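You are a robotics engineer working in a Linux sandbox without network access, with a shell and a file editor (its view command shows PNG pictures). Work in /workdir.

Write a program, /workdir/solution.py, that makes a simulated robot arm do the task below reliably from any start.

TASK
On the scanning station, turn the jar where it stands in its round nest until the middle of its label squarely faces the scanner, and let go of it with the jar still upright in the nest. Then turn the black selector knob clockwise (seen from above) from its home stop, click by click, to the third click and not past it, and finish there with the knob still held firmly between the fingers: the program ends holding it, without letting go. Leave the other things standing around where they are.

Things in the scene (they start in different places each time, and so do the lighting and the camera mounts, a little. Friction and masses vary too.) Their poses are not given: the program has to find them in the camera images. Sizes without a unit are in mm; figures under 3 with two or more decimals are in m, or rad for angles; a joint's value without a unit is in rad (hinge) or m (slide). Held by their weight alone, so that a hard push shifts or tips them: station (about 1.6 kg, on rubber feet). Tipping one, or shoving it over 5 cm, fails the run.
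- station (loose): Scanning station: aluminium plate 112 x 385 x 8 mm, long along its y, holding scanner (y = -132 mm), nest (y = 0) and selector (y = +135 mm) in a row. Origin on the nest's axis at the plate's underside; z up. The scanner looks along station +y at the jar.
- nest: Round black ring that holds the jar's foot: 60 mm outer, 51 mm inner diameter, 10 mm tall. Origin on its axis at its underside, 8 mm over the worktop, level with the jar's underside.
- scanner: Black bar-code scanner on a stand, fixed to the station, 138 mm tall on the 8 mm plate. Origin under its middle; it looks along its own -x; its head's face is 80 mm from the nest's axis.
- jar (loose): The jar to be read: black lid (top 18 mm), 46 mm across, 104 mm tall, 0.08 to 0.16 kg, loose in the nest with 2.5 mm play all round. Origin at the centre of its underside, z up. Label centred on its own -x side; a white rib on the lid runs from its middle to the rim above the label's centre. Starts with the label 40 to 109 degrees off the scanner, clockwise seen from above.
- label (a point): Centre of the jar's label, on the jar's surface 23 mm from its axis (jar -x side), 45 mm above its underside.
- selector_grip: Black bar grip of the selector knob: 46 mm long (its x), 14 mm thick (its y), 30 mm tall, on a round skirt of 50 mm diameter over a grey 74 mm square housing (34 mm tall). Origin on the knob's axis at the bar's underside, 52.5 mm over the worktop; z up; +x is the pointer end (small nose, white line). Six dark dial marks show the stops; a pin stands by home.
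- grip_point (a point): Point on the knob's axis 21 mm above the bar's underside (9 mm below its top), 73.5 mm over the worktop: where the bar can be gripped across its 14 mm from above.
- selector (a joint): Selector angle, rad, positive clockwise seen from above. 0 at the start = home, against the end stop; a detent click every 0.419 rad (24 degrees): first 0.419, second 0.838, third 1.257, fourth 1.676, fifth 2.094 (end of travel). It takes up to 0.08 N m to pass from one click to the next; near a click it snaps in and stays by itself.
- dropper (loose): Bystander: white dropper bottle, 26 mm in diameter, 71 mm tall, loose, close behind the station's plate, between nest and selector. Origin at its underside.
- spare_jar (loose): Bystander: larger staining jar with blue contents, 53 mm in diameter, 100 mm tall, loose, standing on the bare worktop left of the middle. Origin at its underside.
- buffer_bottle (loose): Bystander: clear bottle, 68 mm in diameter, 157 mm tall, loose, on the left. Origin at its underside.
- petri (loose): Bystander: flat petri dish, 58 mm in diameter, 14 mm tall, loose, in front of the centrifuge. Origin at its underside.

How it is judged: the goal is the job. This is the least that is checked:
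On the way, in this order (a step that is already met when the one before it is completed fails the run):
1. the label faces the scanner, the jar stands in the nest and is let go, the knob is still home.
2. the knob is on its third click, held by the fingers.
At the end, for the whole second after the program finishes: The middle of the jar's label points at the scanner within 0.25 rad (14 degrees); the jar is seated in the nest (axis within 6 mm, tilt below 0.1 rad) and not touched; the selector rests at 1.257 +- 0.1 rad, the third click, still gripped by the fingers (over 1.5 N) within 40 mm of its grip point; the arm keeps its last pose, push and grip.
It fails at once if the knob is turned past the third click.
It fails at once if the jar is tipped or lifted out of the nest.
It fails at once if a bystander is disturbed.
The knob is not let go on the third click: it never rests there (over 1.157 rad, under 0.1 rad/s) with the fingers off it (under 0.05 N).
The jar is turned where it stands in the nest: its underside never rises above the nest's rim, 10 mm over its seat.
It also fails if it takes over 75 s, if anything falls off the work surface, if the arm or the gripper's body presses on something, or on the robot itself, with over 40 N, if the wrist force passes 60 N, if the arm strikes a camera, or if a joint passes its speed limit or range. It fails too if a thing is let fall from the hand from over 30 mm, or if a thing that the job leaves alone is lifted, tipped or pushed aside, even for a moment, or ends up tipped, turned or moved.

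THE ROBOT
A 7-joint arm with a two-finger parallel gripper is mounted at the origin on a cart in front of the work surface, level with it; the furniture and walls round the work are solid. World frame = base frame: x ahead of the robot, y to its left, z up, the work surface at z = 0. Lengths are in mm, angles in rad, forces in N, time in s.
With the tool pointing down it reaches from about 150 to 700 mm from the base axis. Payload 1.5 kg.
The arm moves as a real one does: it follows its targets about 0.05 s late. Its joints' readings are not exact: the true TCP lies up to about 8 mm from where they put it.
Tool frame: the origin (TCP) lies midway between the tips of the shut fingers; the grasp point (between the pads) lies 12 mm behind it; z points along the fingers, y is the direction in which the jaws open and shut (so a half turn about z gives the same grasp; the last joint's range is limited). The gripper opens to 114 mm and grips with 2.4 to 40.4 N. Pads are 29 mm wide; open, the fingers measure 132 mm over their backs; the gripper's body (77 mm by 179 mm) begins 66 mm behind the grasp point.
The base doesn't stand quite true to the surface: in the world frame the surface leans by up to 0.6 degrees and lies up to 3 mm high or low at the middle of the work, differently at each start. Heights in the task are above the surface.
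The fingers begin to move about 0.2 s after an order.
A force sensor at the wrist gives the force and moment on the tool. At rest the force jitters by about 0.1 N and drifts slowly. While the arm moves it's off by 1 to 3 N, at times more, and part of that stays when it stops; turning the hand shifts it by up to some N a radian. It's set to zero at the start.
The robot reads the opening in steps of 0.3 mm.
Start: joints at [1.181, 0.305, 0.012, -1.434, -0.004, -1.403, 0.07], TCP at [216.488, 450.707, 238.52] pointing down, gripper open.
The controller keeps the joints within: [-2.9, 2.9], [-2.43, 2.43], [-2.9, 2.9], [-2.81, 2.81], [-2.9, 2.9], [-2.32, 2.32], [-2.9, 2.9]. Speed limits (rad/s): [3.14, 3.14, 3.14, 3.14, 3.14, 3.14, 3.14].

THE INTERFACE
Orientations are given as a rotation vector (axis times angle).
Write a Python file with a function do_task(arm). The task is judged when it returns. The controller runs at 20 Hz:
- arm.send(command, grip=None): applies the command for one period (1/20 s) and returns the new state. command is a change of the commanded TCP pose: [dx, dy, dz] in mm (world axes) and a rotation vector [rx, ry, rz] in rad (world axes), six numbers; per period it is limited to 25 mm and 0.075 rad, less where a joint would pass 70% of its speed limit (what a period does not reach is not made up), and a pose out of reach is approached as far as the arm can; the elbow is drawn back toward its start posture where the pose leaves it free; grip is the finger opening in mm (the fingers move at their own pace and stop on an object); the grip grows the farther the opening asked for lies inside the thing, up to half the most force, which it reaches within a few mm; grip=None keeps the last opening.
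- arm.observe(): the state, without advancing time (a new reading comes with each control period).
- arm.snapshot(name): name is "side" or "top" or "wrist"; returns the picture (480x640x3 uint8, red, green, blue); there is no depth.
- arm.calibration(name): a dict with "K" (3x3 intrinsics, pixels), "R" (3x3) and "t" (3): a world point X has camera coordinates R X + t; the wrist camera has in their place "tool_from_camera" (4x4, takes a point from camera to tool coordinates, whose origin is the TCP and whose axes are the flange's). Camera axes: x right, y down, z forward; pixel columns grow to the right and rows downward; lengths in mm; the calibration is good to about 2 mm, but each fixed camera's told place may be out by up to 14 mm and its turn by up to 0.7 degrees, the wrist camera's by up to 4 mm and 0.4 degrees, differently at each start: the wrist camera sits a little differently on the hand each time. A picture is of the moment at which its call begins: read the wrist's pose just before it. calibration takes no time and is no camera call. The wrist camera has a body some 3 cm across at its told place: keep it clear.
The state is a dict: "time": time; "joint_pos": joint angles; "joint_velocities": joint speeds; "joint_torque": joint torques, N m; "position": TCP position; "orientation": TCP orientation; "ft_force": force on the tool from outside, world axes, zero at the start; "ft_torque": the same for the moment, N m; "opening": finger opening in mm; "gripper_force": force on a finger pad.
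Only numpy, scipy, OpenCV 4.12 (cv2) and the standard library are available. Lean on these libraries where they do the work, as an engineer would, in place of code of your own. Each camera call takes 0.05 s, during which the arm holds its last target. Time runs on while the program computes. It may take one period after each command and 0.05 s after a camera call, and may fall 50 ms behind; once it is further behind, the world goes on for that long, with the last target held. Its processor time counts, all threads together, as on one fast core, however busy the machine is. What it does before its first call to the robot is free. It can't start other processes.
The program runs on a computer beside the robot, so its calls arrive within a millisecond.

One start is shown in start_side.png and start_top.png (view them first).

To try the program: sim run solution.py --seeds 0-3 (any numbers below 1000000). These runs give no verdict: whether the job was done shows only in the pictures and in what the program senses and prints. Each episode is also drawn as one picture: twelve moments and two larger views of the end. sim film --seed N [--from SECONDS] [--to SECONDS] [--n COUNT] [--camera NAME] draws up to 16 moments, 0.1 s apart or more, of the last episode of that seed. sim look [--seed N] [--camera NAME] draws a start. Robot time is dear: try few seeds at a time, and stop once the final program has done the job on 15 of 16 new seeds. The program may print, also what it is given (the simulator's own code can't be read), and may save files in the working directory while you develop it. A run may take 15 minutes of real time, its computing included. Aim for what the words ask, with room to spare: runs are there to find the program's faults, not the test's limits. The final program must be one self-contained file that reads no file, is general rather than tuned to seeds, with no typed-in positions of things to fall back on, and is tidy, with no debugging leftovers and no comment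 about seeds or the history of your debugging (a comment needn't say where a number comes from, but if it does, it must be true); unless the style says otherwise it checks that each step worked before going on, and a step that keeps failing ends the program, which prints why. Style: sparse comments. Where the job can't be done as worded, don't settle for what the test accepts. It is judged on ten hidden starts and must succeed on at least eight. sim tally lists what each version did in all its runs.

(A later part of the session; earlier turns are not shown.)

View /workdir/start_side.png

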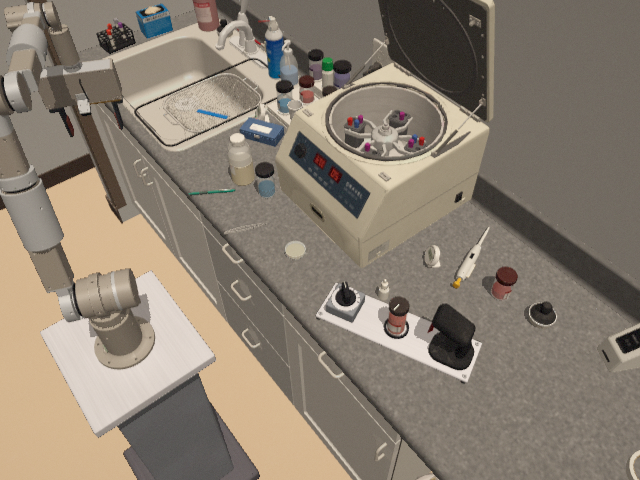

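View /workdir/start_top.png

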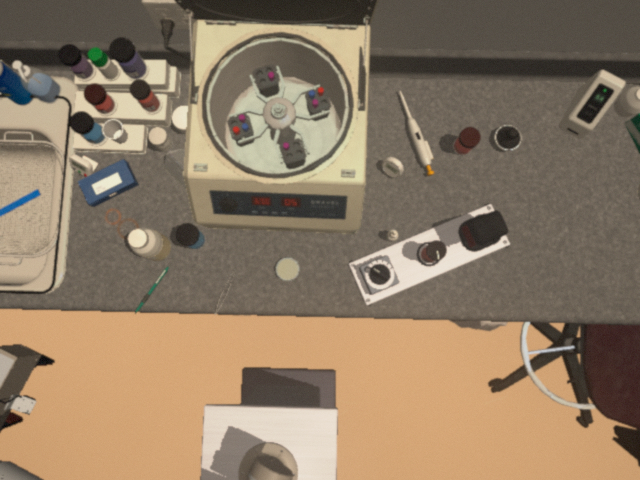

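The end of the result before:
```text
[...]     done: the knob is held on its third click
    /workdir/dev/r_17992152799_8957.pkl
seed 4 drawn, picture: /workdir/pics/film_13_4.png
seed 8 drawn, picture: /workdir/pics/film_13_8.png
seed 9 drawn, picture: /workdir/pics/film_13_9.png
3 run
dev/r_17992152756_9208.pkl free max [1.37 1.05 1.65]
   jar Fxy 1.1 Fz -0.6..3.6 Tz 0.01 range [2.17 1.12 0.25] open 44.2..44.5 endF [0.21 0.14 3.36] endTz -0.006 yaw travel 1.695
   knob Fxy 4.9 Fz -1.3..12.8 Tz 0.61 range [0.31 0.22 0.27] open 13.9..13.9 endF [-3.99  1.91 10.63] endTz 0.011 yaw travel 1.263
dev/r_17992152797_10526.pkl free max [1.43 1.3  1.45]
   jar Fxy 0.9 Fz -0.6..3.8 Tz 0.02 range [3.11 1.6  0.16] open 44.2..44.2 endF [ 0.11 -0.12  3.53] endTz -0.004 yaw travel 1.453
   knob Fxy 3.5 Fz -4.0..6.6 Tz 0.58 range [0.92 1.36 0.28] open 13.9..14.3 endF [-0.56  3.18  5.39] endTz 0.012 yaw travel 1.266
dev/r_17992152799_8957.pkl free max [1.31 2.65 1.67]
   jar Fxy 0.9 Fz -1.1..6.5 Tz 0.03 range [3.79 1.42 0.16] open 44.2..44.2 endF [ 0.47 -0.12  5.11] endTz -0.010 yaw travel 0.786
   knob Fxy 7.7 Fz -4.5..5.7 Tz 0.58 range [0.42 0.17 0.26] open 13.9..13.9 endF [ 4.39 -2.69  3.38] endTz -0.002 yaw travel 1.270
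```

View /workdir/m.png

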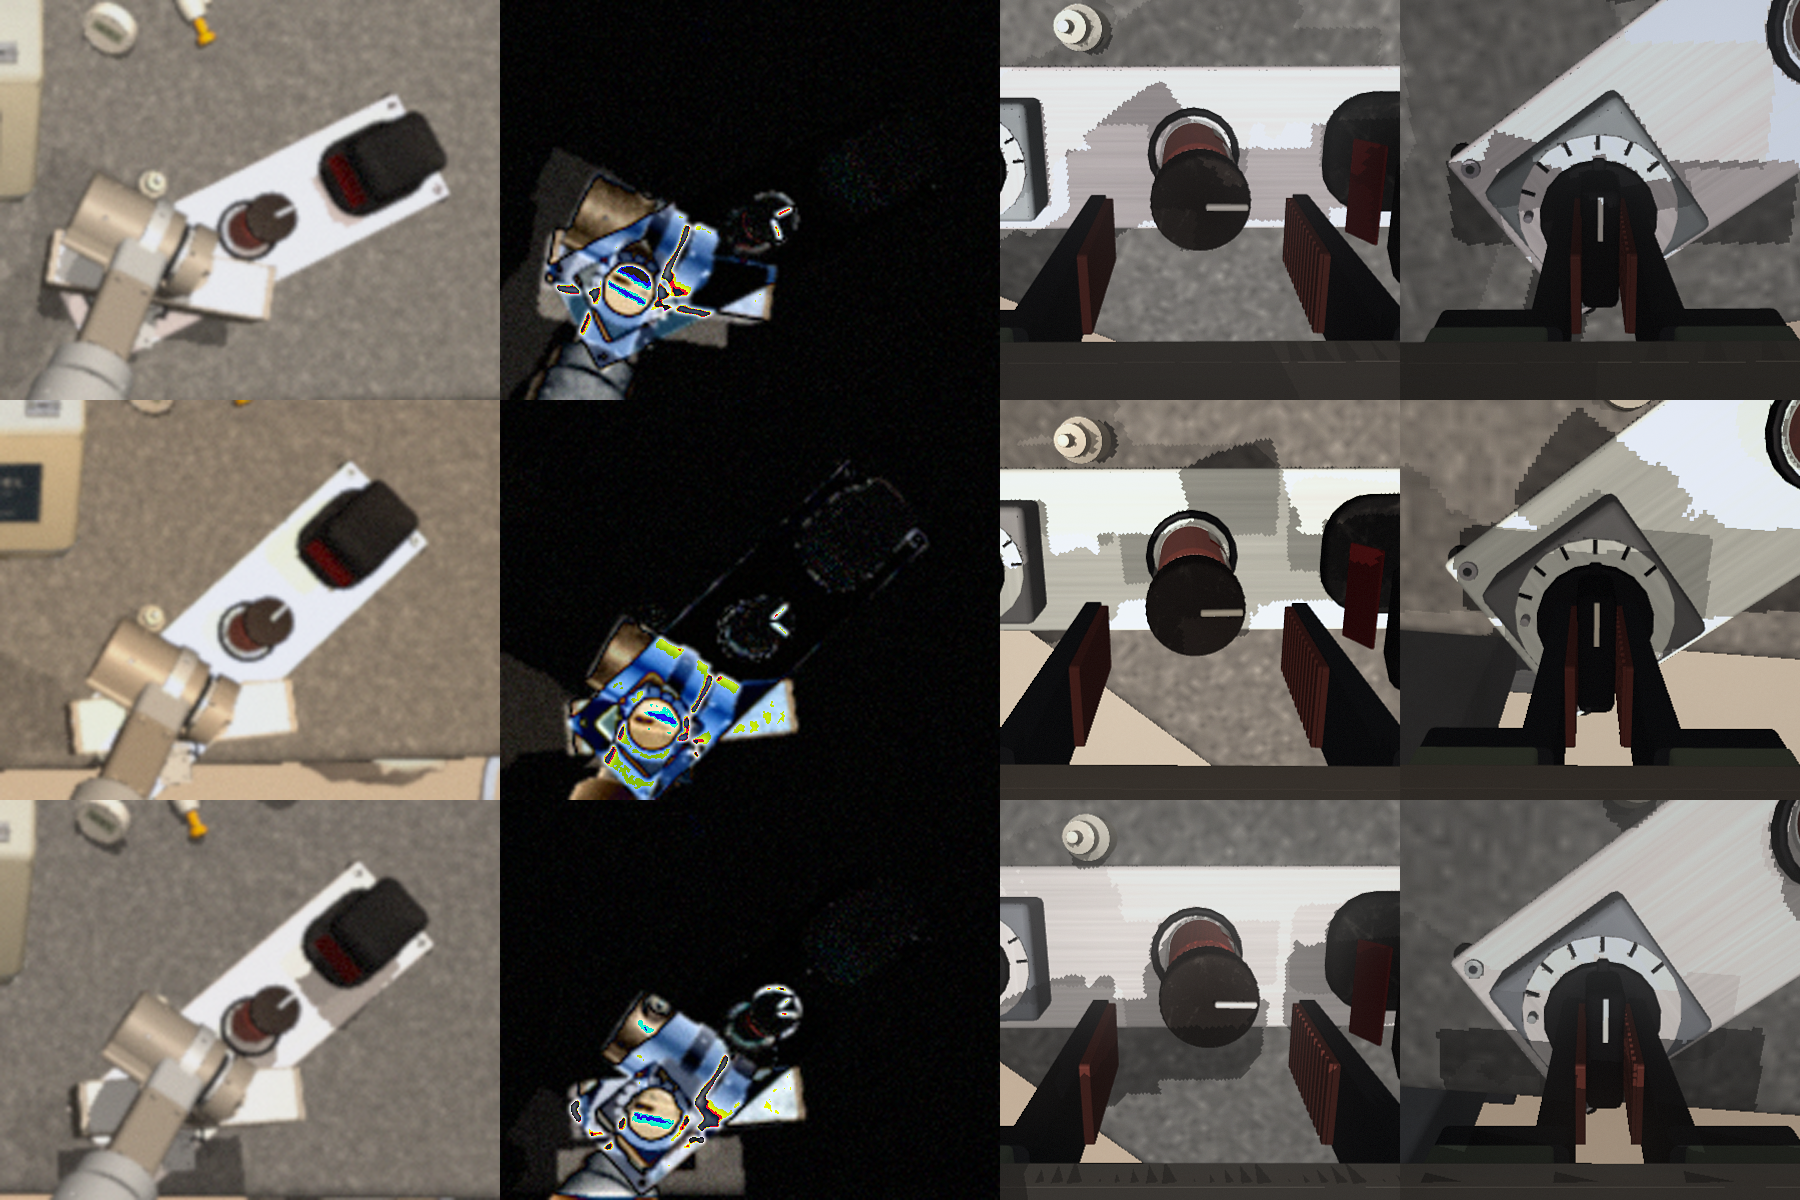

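```bash
cd /workdir; sed -n 1,80p solution.py; sed -n '/^def turn_jar/,$p' solution.py; awk 'length>120' solution.py; md5sum solution.py; sim run solution.py --seeds 100-107
```

```text
"""Turn the jar's label to the scanner, then turn the selector to its third click and hold it.

Lengths are in mm and angles in rad. The hand always points down; its yaw is that of the tool's x axis.
"""
from collections import namedtuple

import cv2
import numpy as np
from scipy.optimize import least_squares
from scipy.spatial.transform import Rotation

# A dark round part with a white pointer: the heights of its wall and of the pointer over the worktop.
Part = namedtuple("Part", "name radius wall pointer_z")
LID = Part("jar's lid", 22.4, (94.0, 110.0), 113.0)
KNOB = Part("knob", 24.85, (43.5, 50.0), 82.5)
Station = namedtuple("Station", "jar knob yaw home level")
# offset: where the wrist camera puts the axis, relative to the true one, turning with the hand.
Fix = namedtuple("Fix", "axis offset pointer level")

PLATE_HALF = (56.0, 192.5)
PLATE_Z = 8.0
KNOB_Y = 135.0
SCANNER_Y = -132.0
CLICK = 0.419
CLICKS = 3

TRAVEL_Z, SURVEY_Z, CROSSING_Z = 320.0, 250.0, 160.0
JAR_HOVER_Z, JAR_GRIP_Z = 135.0, 96.0
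KNOB_HOVER_Z, KNOB_GRIP_Z = 105.0, 64.5
JAR_PRESS = 1.0  # keeps the jar on its seat while it turns
LID_WIDTH, BAR_WIDTH, OPEN = 45.0, 14.0, 68.0
SWEEP = np.array([0.0, -0.9, -1.8])

RATE = 20
TRIM_GAIN = 0.05
FORCE_DRIFT = 12.0  # N allowed per radian of the hand's turn, which shifts the sensor's zero
TRIES = 3
LABEL_TOLERANCE = 0.06
CLICK_TOLERANCE = 0.04


class Failure(Exception):
    pass


def unit(angle):
    return np.stack([np.cos(angle), np.sin(angle)], -1)


def rot2(angle):
    return np.array([unit(angle), unit(angle + np.pi / 2)]).T


def wrap(angle):
    return (angle + np.pi) % (2 * np.pi) - np.pi


def grid(half_x, half_y, step):
    axes = [np.arange(-half, half + step / 2, step) for half in (half_x, half_y)]
    return np.stack(np.meshgrid(*axes), -1)


def pointing_down(yaw):
    return Rotation.from_euler("xz", [np.pi, yaw])


def retry(step, *args):
    """Run a step; each new try looks from a different yaw, which moves the hand's shadow."""
    for attempt in range(TRIES):
        try:
            return step(*args, skew=-0.15 * attempt)
        except Failure as failure:
            if attempt == TRIES - 1:
                raise
            print(f"trying again: {failure}")


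class View:
    """A picture's red channel, read at world points."""

def turn_jar(hand, station, skew):
    facing = station.yaw - np.pi / 2
    axis, _, rib, level = locate(hand, LID, station.jar, station.level, JAR_HOVER_Z, station.yaw + skew + SWEEP)
    turn = wrap(facing - rib)
    if abs(turn) > LABEL_TOLERANCE / 2:
        hand.take("jar", axis, level + JAR_GRIP_Z, station.yaw - turn, LID_WIDTH)
        try:
            hand.turn(station.yaw, 0.6, JAR_PRESS)
        finally:
            hand.release(level + JAR_HOVER_Z)
    hand.move(axis, level + JAR_HOVER_Z, station.yaw + skew)
    view = hand.look()
    centre, _ = fit_outline(view, LID, axis, level, 12)
    error = wrap(fit_pointer(view, LID, centre, level) - facing)
    print(f"jar: turned {np.degrees(turn):.1f} deg, label {np.degrees(error):+.1f} deg off the scanner")
    if np.linalg.norm(centre - station.jar) > 8:
        raise Failure("the jar's lid is not over the nest")
    if abs(error) > LABEL_TOLERANCE:
        raise Failure("the label does not face the scanner")


def take_knob(hand, station, skew):
    yaws = station.home + skew + SWEEP[::-1]
    knob = locate(hand, KNOB, station.knob, station.level, KNOB_HOVER_Z, yaws)
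    home = station.home + wrap(knob.pointer - station.home)
    hand.take("knob", knob.axis, knob.level + KNOB_GRIP_Z, home, BAR_WIDTH)
    return knob, home


def turn_to_click(hand, knob, home, click):
    goal, extra = click * CLICK, 0.0
    for _ in range(TRIES):
        # The knob's drag grows with speed: turned fast, it prises the fingers apart.
        hand.turn(home - goal - extra, 0.22)
        view = hand.look()
        hand.check_grip("knob", BAR_WIDTH)
        angle = wrap(home - fit_pointer(view, KNOB, knob.axis + rot2(hand.yaw) @ knob.offset, knob.level))
        if abs(goal - angle) < CLICK_TOLERANCE:
            print(f"click {click}: knob at {angle:.3f} rad, held with {hand.state['gripper_force']:.1f} N")
            return
        extra += np.clip(goal - angle, -0.025, 0.025)
    raise Failure(f"the knob stands at {angle:.3f} rad, not on click {click}")


def do_task(arm):
    try:
        nest, yaw = find_station(arm)
        hand = Hand(arm)
        hand.move(hand.position[:2], TRAVEL_Z, hand.yaw, speed=150)
        hand.move(nest + rot2(yaw) @ [0, KNOB_Y / 2], TRAVEL_Z, yaw, speed=400, grip=OPEN)
        station = retry(survey, hand, nest, yaw)
        crossing = station.level + CROSSING_Z
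        hand.move(station.jar, crossing, station.yaw)
        retry(turn_jar, hand, station)
        hand.move(station.jar, crossing, hand.yaw)
        hand.move(station.knob, crossing, station.home + SWEEP[-1])
        knob, home = retry(take_knob, hand, station)
        for click in range(1, CLICKS + 1):
            turn_to_click(hand, knob, home, click)
        print("done: the knob is held on its third click")
    except Failure as failure:
        print(f"stopped: {failure}")
0c34723ea43467973492078627e227de  solution.py
seed 100: ran (40.64 s, 1.09 s of it while the program computed)
  peaks (forces smoothed over 0.04 s; joint_speed as a share of its limit): {'wrist_N': 10.99, 'joint_speed': 0.39}
  printed:
    station: jar at [ 522. -404.], knob at [ 467. -279.], yaw 23.1 deg
    jar: turned 46.2 deg, label +0.9 deg off the scanner
    click 1: knob at 0.425 rad, held with 20.1 N
    click 2: knob at 0.844 rad, held with 20.2 N
    click 3: knob at 1.267 rad, held with 20.2 N
    done: the knob is held on its third click
seed 101: ran (41.53 s, 1.23 s of it while the program computed)
  peaks (forces smoothed over 0.04 s; joint_speed as a share of its limit): {'wrist_N': 14.46, 'joint_speed': 0.37}
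  printed:
    station: jar at [ 527. -424.], knob at [ 448. -313.], yaw 36.0 deg
    jar: turned 83.5 deg, label +0.1 deg off the scanner
    click 1: knob at 0.416 rad, held with 20.2 N
    click 2: knob at 0.841 rad, held with 20.2 N
    click 3: knob at 1.268 rad, held with 20.2 N
    done: the knob is held on its third click
seed 102: ran (41.47 s, 0.97 s of it while the program computed)
  peaks (forces smoothed over 0.04 s; joint_speed as a share of its limit): {'wrist_N': 5.03, 'joint_speed': 0.38}
  printed:
    station: jar at [ 473. -441.], knob at [ 398. -328.], yaw 33.8 deg
    jar: turned 88.5 deg, label +0.1 deg off the scanner
    click 1: knob at 0.422 rad, held with 20.1 N
    click 2: knob at 0.846 rad, held with 20.1 N
    click 3: knob at 1.255 rad, held with 20.2 N
    done: the knob is held on its third click
seed 103: ran (41.45 s, 1.45 s of it while the program computed)
  peaks (forces smoothed over 0.04 s; joint_speed as a share of its limit): {'wrist_N': 5.34, 'joint_speed': 0.36}
  printed:
    station: jar at [ 486. -436.], knob at [ 394. -335.], yaw 42.0 deg
    jar: turned 63.1 deg, label -0.8 deg off the scanner
    click 1: knob at 0.414 rad, held with 20.2 N
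    click 2: knob at 0.837 rad, held with 20.2 N
    click 3: knob at 1.254 rad, held with 20.2 N
    done: the knob is held on its third click
seed 104: ran (41.28 s, 0.93 s of it while the program computed)
  peaks (forces smoothed over 0.04 s; joint_speed as a share of its limit): {'wrist_N': 10.03, 'joint_speed': 0.39}
  printed:
    station: jar at [ 521. -396.], knob at [ 464. -274.], yaw 25.3 deg
    jar: turned 80.5 deg, label +0.4 deg off the scanner
    click 1: knob at 0.419 rad, held with 20.2 N
    click 2: knob at 0.847 rad, held with 20.2 N
    click 3: knob at 1.261 rad, held with 20.2 N
    done: the knob is held on its third click
seed 105: ran (41.33 s, 1.43 s of it while the program computed)
  peaks (forces smoothed over 0.04 s; joint_speed as a share of its limit): {'wrist_N': 8.41, 'joint_speed': 0.38}
  printed:
    station: jar at [ 512. -375.], knob at [ 435. -262.], yaw 34.4 deg
    jar: turned 71.7 deg, label -0.2 deg off the scanner
    click 1: knob at 0.415 rad, held with 20.1 N
    click 2: knob at 0.841 rad, held with 20.2 N
    click 3: knob at 1.257 rad, held with 20.2 N
    done: the knob is held on its third click
seed 106: ran (41.74 s, 1.59 s of it while the program computed)
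  peaks (forces smoothed over 0.04 s; joint_speed as a share of its limit): {'wrist_N': 12.03, 'joint_speed': 0.4}
  printed:
    station: jar at [ 482. -381.], knob at [ 424. -258.], yaw 25.0 deg
    jar: turned 80.7 deg, label +0.3 deg off the scanner
    click 1: knob at 0.421 rad, held with 20.2 N
    click 2: knob at 0.841 rad, held with 20.2 N
    click 3: knob at 1.260 rad, held with 20.2 N
    done: the knob is held on its third click
seed 107: ran (40.96 s, 1.36 s of it while the program computed)
  peaks (forces smoothed over 0.04 s; joint_speed as a share of its limit): {'wrist_N': 7.28, 'joint_speed': 0.37}
  printed:
    station: jar at [ 512. -413.], knob at [ 424. -306.], yaw 39.4 deg
    jar: turned 40.4 deg, label +0.9 deg off the scanner
    click 1: knob at 0.418 rad, held with 20.1 N
    click 2: knob at 0.845 rad, held with 20.1 N
    click 3: knob at 1.262 rad, held with 20.2 N
    done: the knob is held on its third click
seed 100 drawn, picture: /workdir/pics/film_21_100.png
seed 101 drawn, picture: /workdir/pics/film_21_101.png
seed 102 drawn, picture: /workdir/pics/film_21_102.png
seed 103 drawn, picture: /workdir/pics/film_21_103.png
seed 104 drawn, picture: /workdir/pics/film_21_104.png
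seed 105 drawn, picture: /workdir/pics/film_21_105.png
seed 106 drawn, picture: /workdir/pics/film_21_106.png
seed 107 drawn, picture: /workdir/pics/film_21_107.png
8 run
```

```bash
cd /workdir; sim run solution.py --seeds 108-115 | egrep -v "click [12]|station:"; md5sum solution.py; sim tally
python3 - <<'E'
import cv2,glob,numpy as np
for name,seeds in (('a',range(100,108)),('b',range(108,116))):
    t=[]
    for s in seeds:
        im=cv2.imread(glob.glob(f'pics/film_*_{s}.png')[0])
        w=im[675:1095,150:600]; top=cv2.resize(im[785:995,850:1075+0],None,fx=2,fy=2,interpolation=cv2.INTER_CUBIC)
        x=np.hstack([w,top]); cv2.putText(x,str(s),(5,25),0,.8,(0,255,0),2); t.append(x)
    cv2.imwrite(f'dev/{name}.png',np.vstack([np.hstack(t[i:i+2]) for i in range(0,8,2)]))
E
```

View /workdir/dev/a.png

View /workdir/dev/b.png

```text
seed 108: ran (40.74 s, 1.19 s of it while the program computed)
  peaks (forces smoothed over 0.04 s; joint_speed as a share of its limit): {'wrist_N': 12.61, 'joint_speed': 0.38}
  printed:
    jar: turned 47.1 deg, label -0.2 deg off the scanner
    click 3: knob at 1.269 rad, held with 20.2 N
    done: the knob is held on its third click
seed 109: ran (40.99 s, 1.14 s of it while the program computed)
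  peaks (forces smoothed over 0.04 s; joint_speed as a share of its limit): {'wrist_N': 10.75, 'joint_speed': 0.39}
  printed:
    jar: turned 74.2 deg, label +1.2 deg off the scanner
    click 3: knob at 1.273 rad, held with 20.2 N
    done: the knob is held on its third click
seed 110: ran (41.18 s, 1.38 s of it while the program computed)
  peaks (forces smoothed over 0.04 s; joint_speed as a share of its limit): {'wrist_N': 14.0, 'joint_speed': 0.38}
  printed:
    jar: turned 60.2 deg, label +0.5 deg off the scanner
    click 3: knob at 1.269 rad, held with 20.2 N
    done: the knob is held on its third click
seed 111: ran (41.11 s, 1.31 s of it while the program computed)
  peaks (forces smoothed over 0.04 s; joint_speed as a share of its limit): {'wrist_N': 7.29, 'joint_speed': 0.38}
  printed:
    jar: turned 41.9 deg, label +0.7 deg off the scanner
    click 3: knob at 1.255 rad, held with 20.2 N
    done: the knob is held on its third click
seed 112: ran (42.44 s, 1.29 s of it while the program computed)
  peaks (forces smoothed over 0.04 s; joint_speed as a share of its limit): {'wrist_N': 9.75, 'joint_speed': 0.37}
  printed:
    jar: turned 107.4 deg, label +0.1 deg off the scanner
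    click 3: knob at 1.263 rad, held with 20.2 N
    done: the knob is held on its third click
seed 113: ran (42.07 s, 1.27 s of it while the program computed)
  peaks (forces smoothed over 0.04 s; joint_speed as a share of its limit): {'wrist_N': 14.24, 'joint_speed': 0.37}
  printed:
    jar: turned 97.0 deg, label -0.9 deg off the scanner
    click 3: knob at 1.269 rad, held with 20.2 N
    done: the knob is held on its third click
seed 114: ran (41.58 s, 1.32 s of it while the program computed)
  peaks (forces smoothed over 0.04 s; joint_speed as a share of its limit): {'wrist_N': 14.45, 'joint_speed': 0.36}
  printed:
    jar: turned 73.4 deg, label +2.5 deg off the scanner
    click 3: knob at 1.265 rad, held with 20.2 N
    done: the knob is held on its third click
seed 115: ran (41.57 s, 1.27 s of it while the program computed)
  peaks (forces smoothed over 0.04 s; joint_speed as a share of its limit): {'wrist_N': 6.42, 'joint_speed': 0.37}
  printed:
    jar: turned 80.5 deg, label +0.6 deg off the scanner
    click 3: knob at 1.258 rad, held with 20.2 N
    done: the knob is held on its third click
seed 108 drawn, picture: /workdir/pics/film_29_108.png
seed 109 drawn, picture: /workdir/pics/film_29_109.png
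seed 110 drawn, picture: /workdir/pics/film_29_110.png
seed 111 drawn, picture: /workdir/pics/film_29_111.png
seed 112 drawn, picture: /workdir/pics/film_29_112.png
seed 113 drawn, picture: /workdir/pics/film_29_113.png
seed 114 drawn, picture: /workdir/pics/film_29_114.png
seed 115 drawn, picture: /workdir/pics/film_29_115.png
8 run
0c34723ea43467973492078627e227de  solution.py
version 1, dev/p0.py: 1 runs, on seeds 0; peak wrist force 0 N, highest fall 0 mm, largest shift of a thing to be left alone 0 mm
version 2, dev/p1.py: 1 runs, on seeds 1; peak wrist force 1 N, highest fall 0 mm, largest shift of a thing to be left alone 0 mm
version 3, dev/run.py: 1 runs, on seeds 0; peak wrist force 14 N, highest fall 0 mm, largest shift of a thing to be left alone 0 mm
version 4, dev/run.py: 3 runs, on seeds 1-3; peak wrist force 11 N, highest fall 0 mm, largest shift of a thing to be left alone 0 mm
version 5, dev/run.py: 4 runs, on seeds 4-7; peak wrist force 11 N, highest fall 0 mm, largest shift of a thing to be left alone 0 mm
version 6, dev/run.py: 3 runs, on seeds 4,8-9; peak wrist force 13 N, highest fall 0 mm, largest shift of a thing to be left alone 0 mm
version 7, solution.py as it stands: 16 runs, on seeds 100-115; peak wrist force 14 N, highest fall 1 mm, largest shift of a thing to be left alone 0 mm
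```

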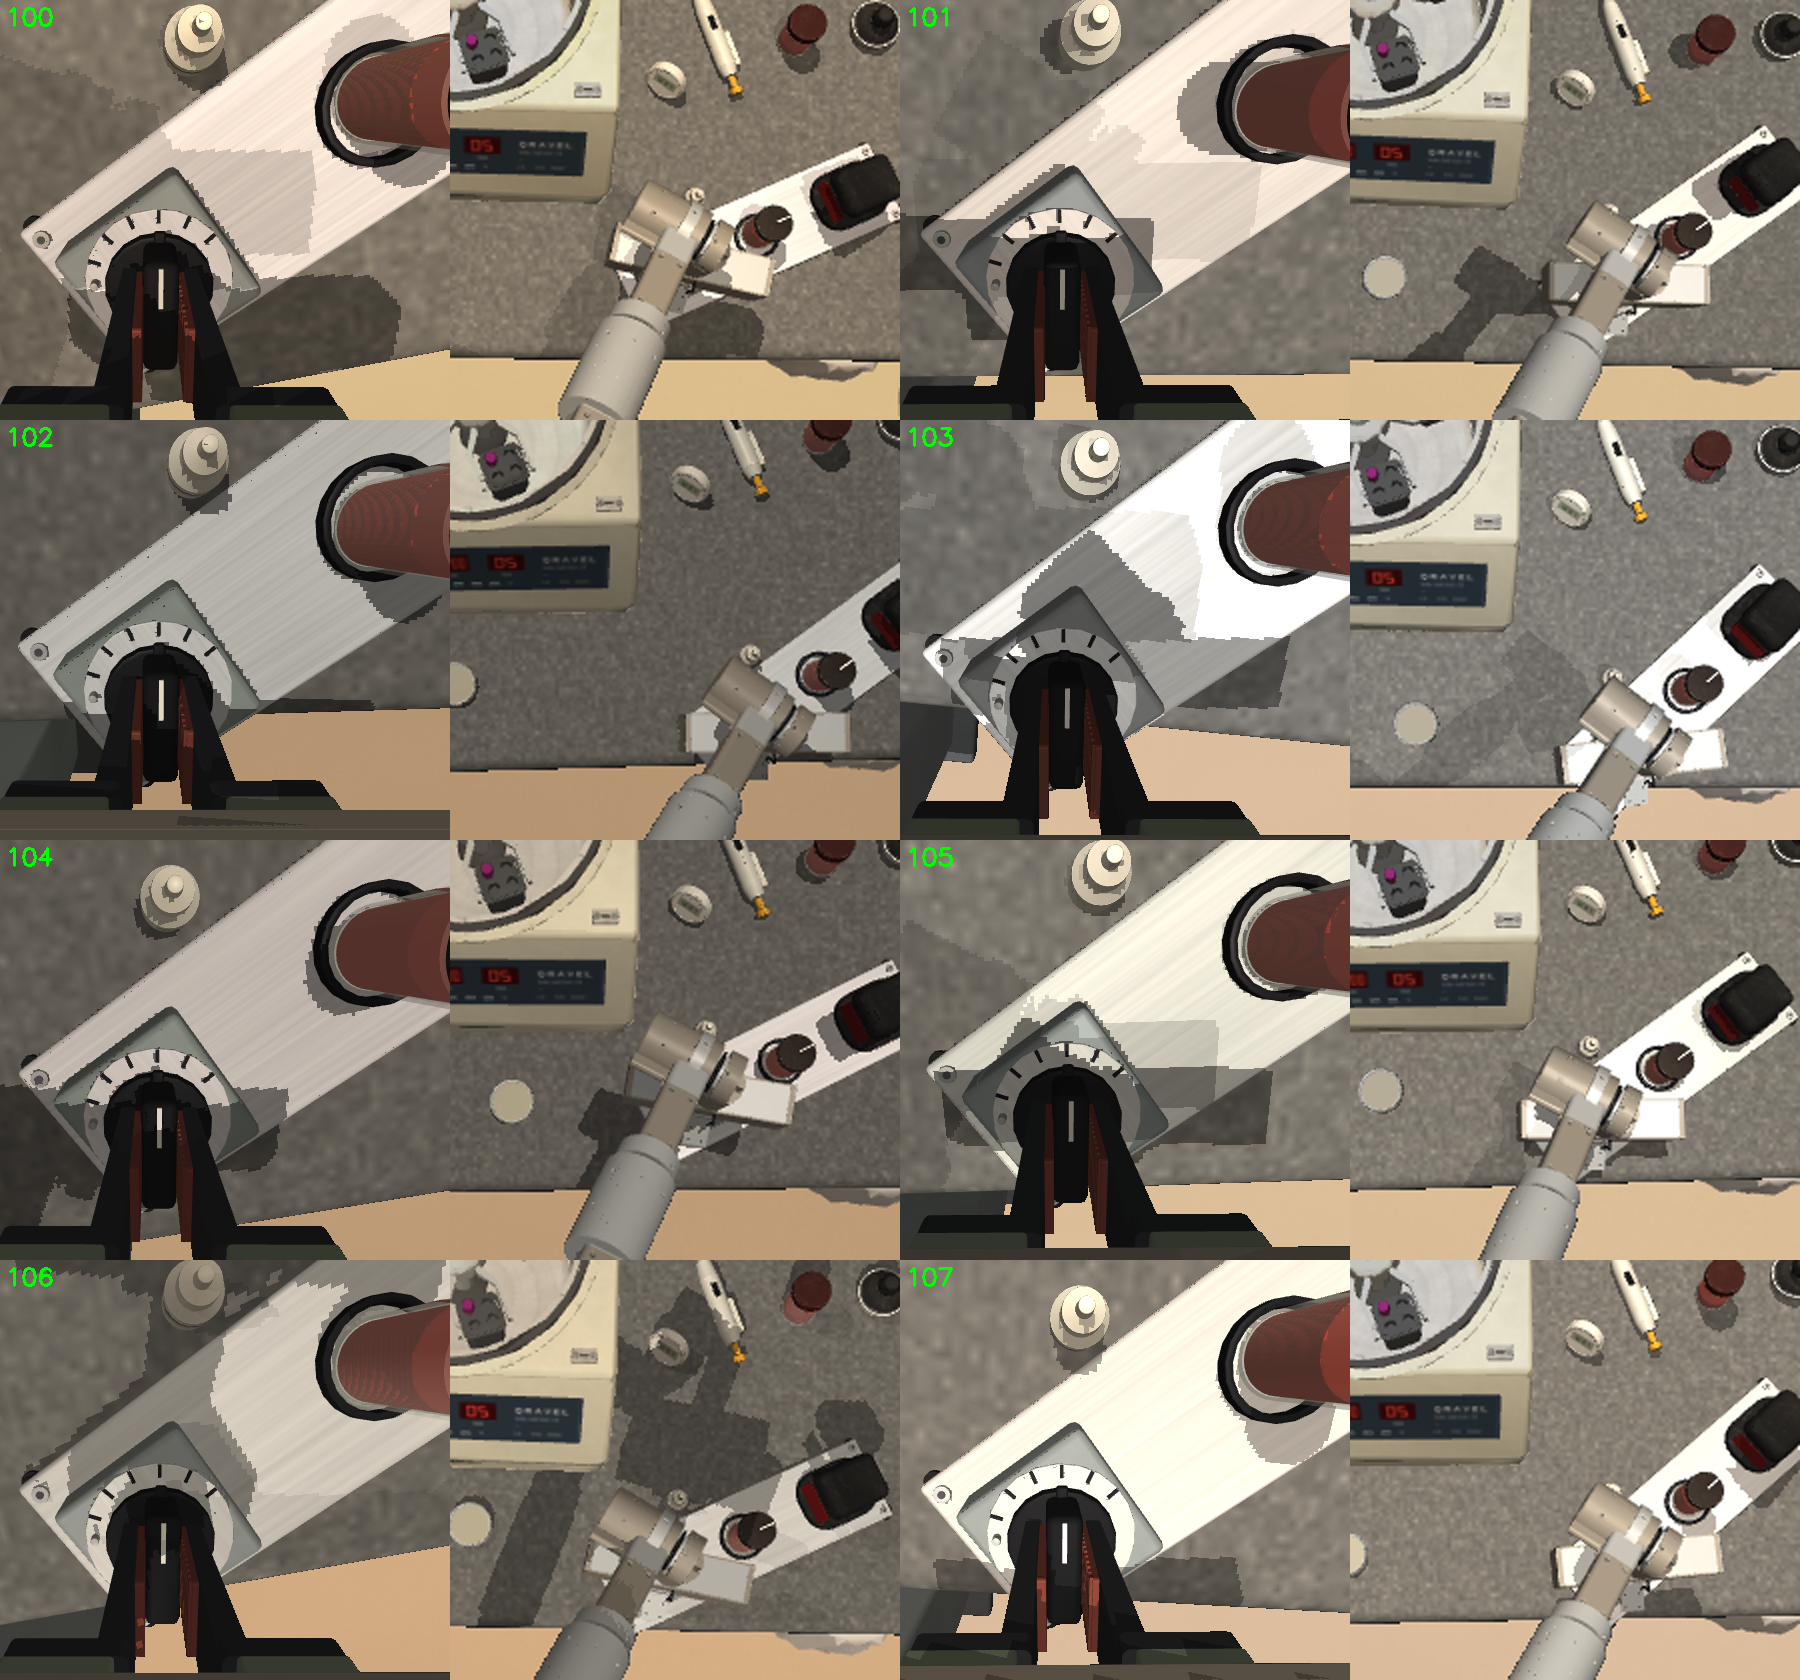

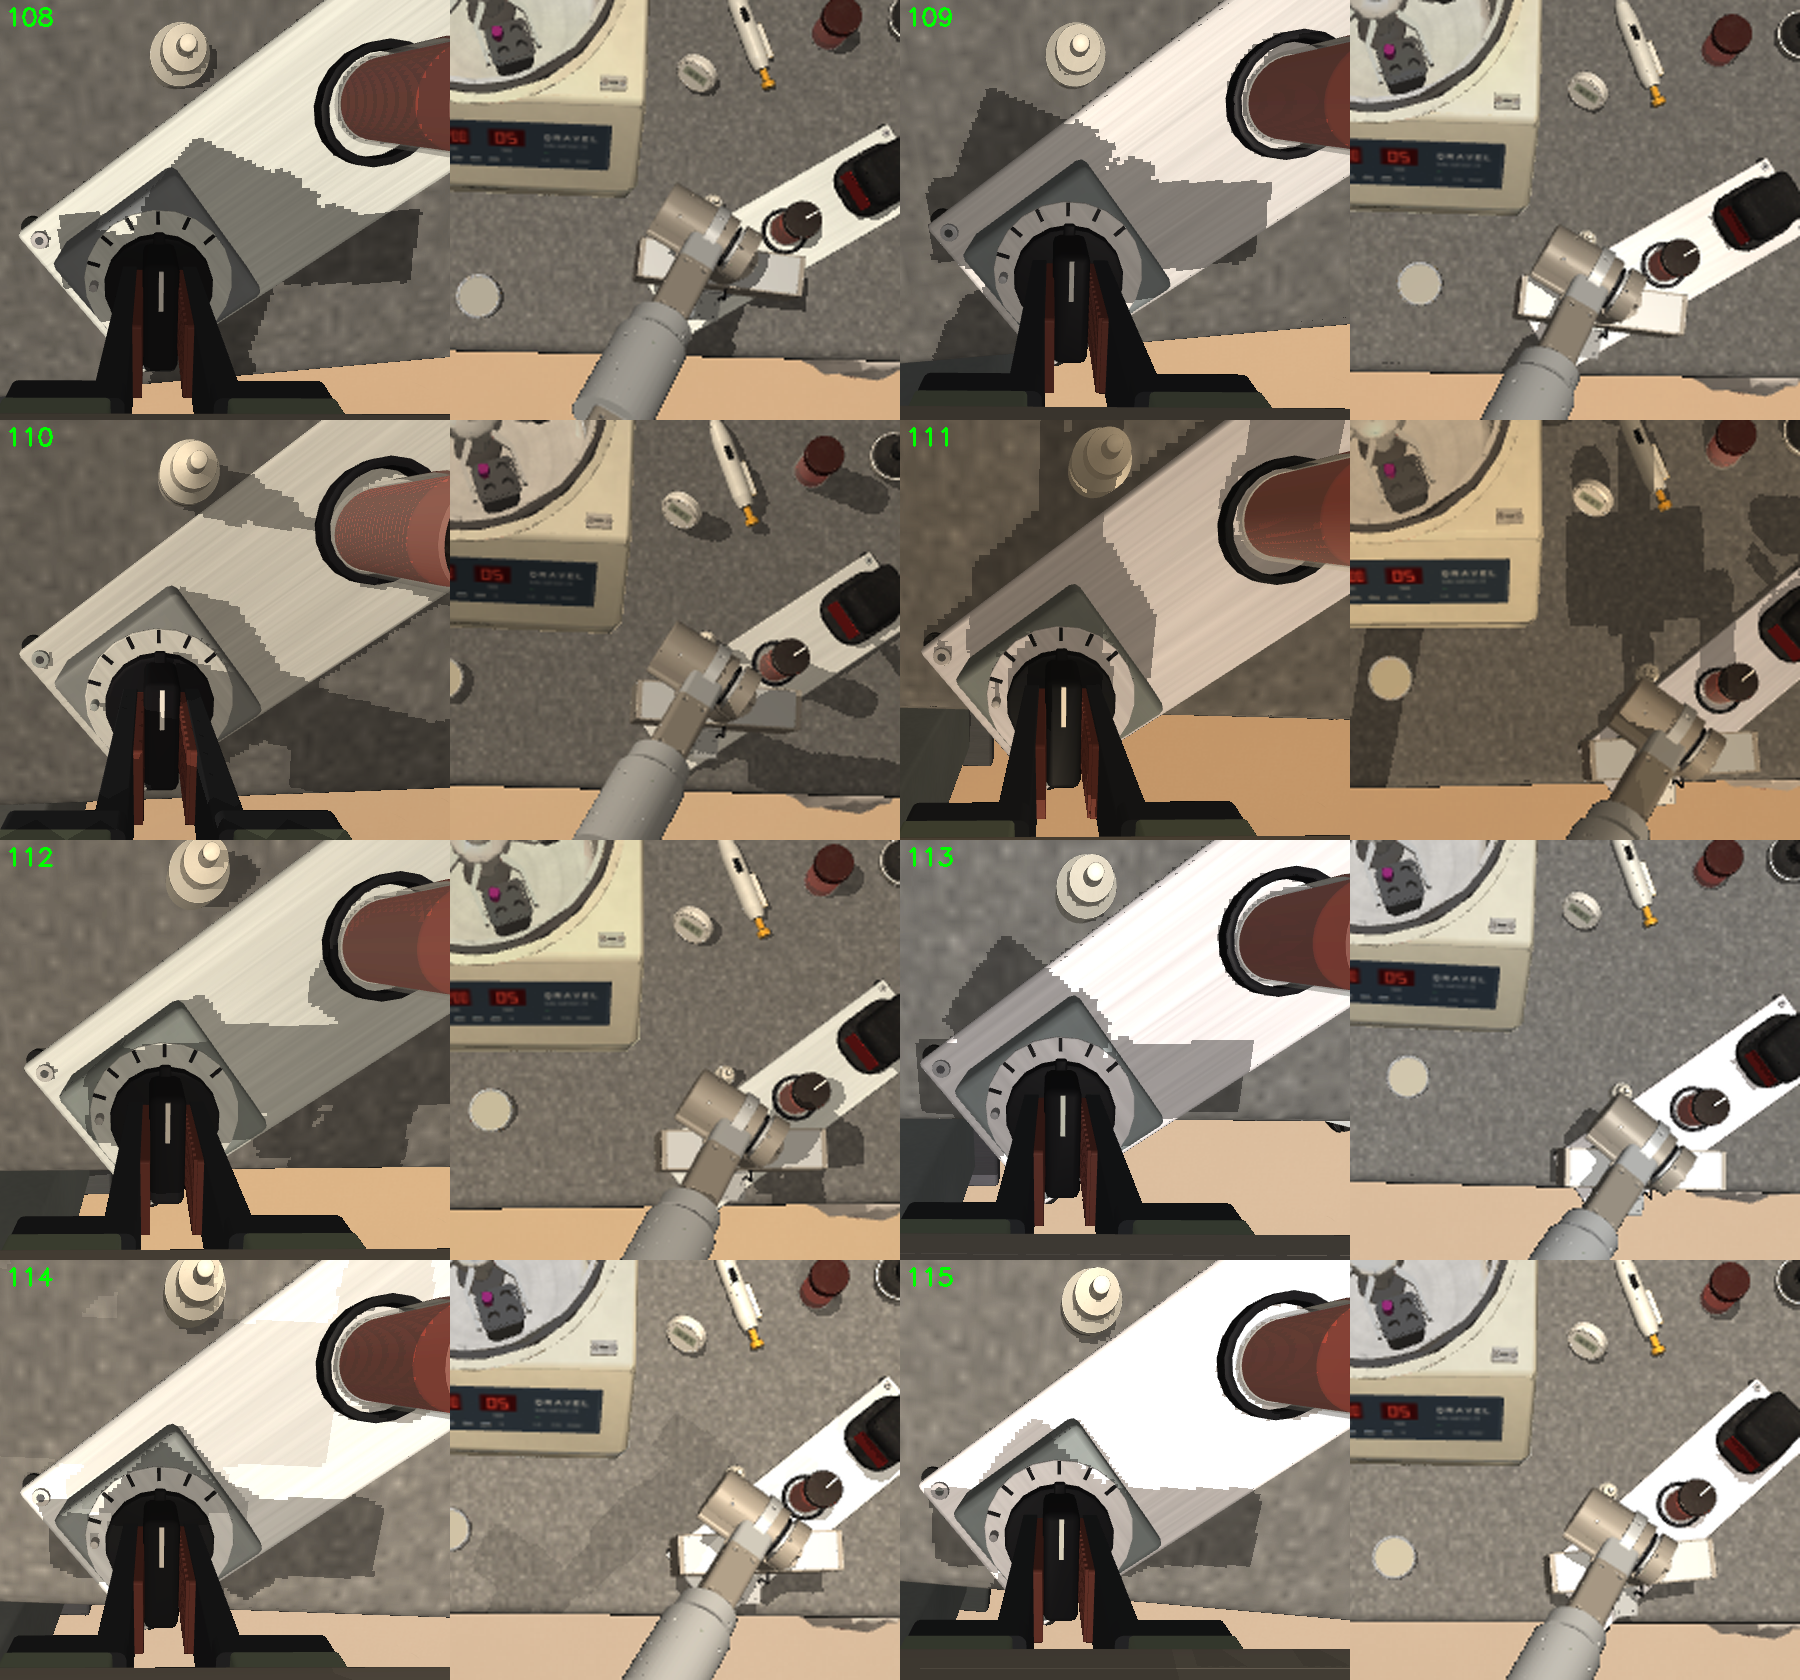

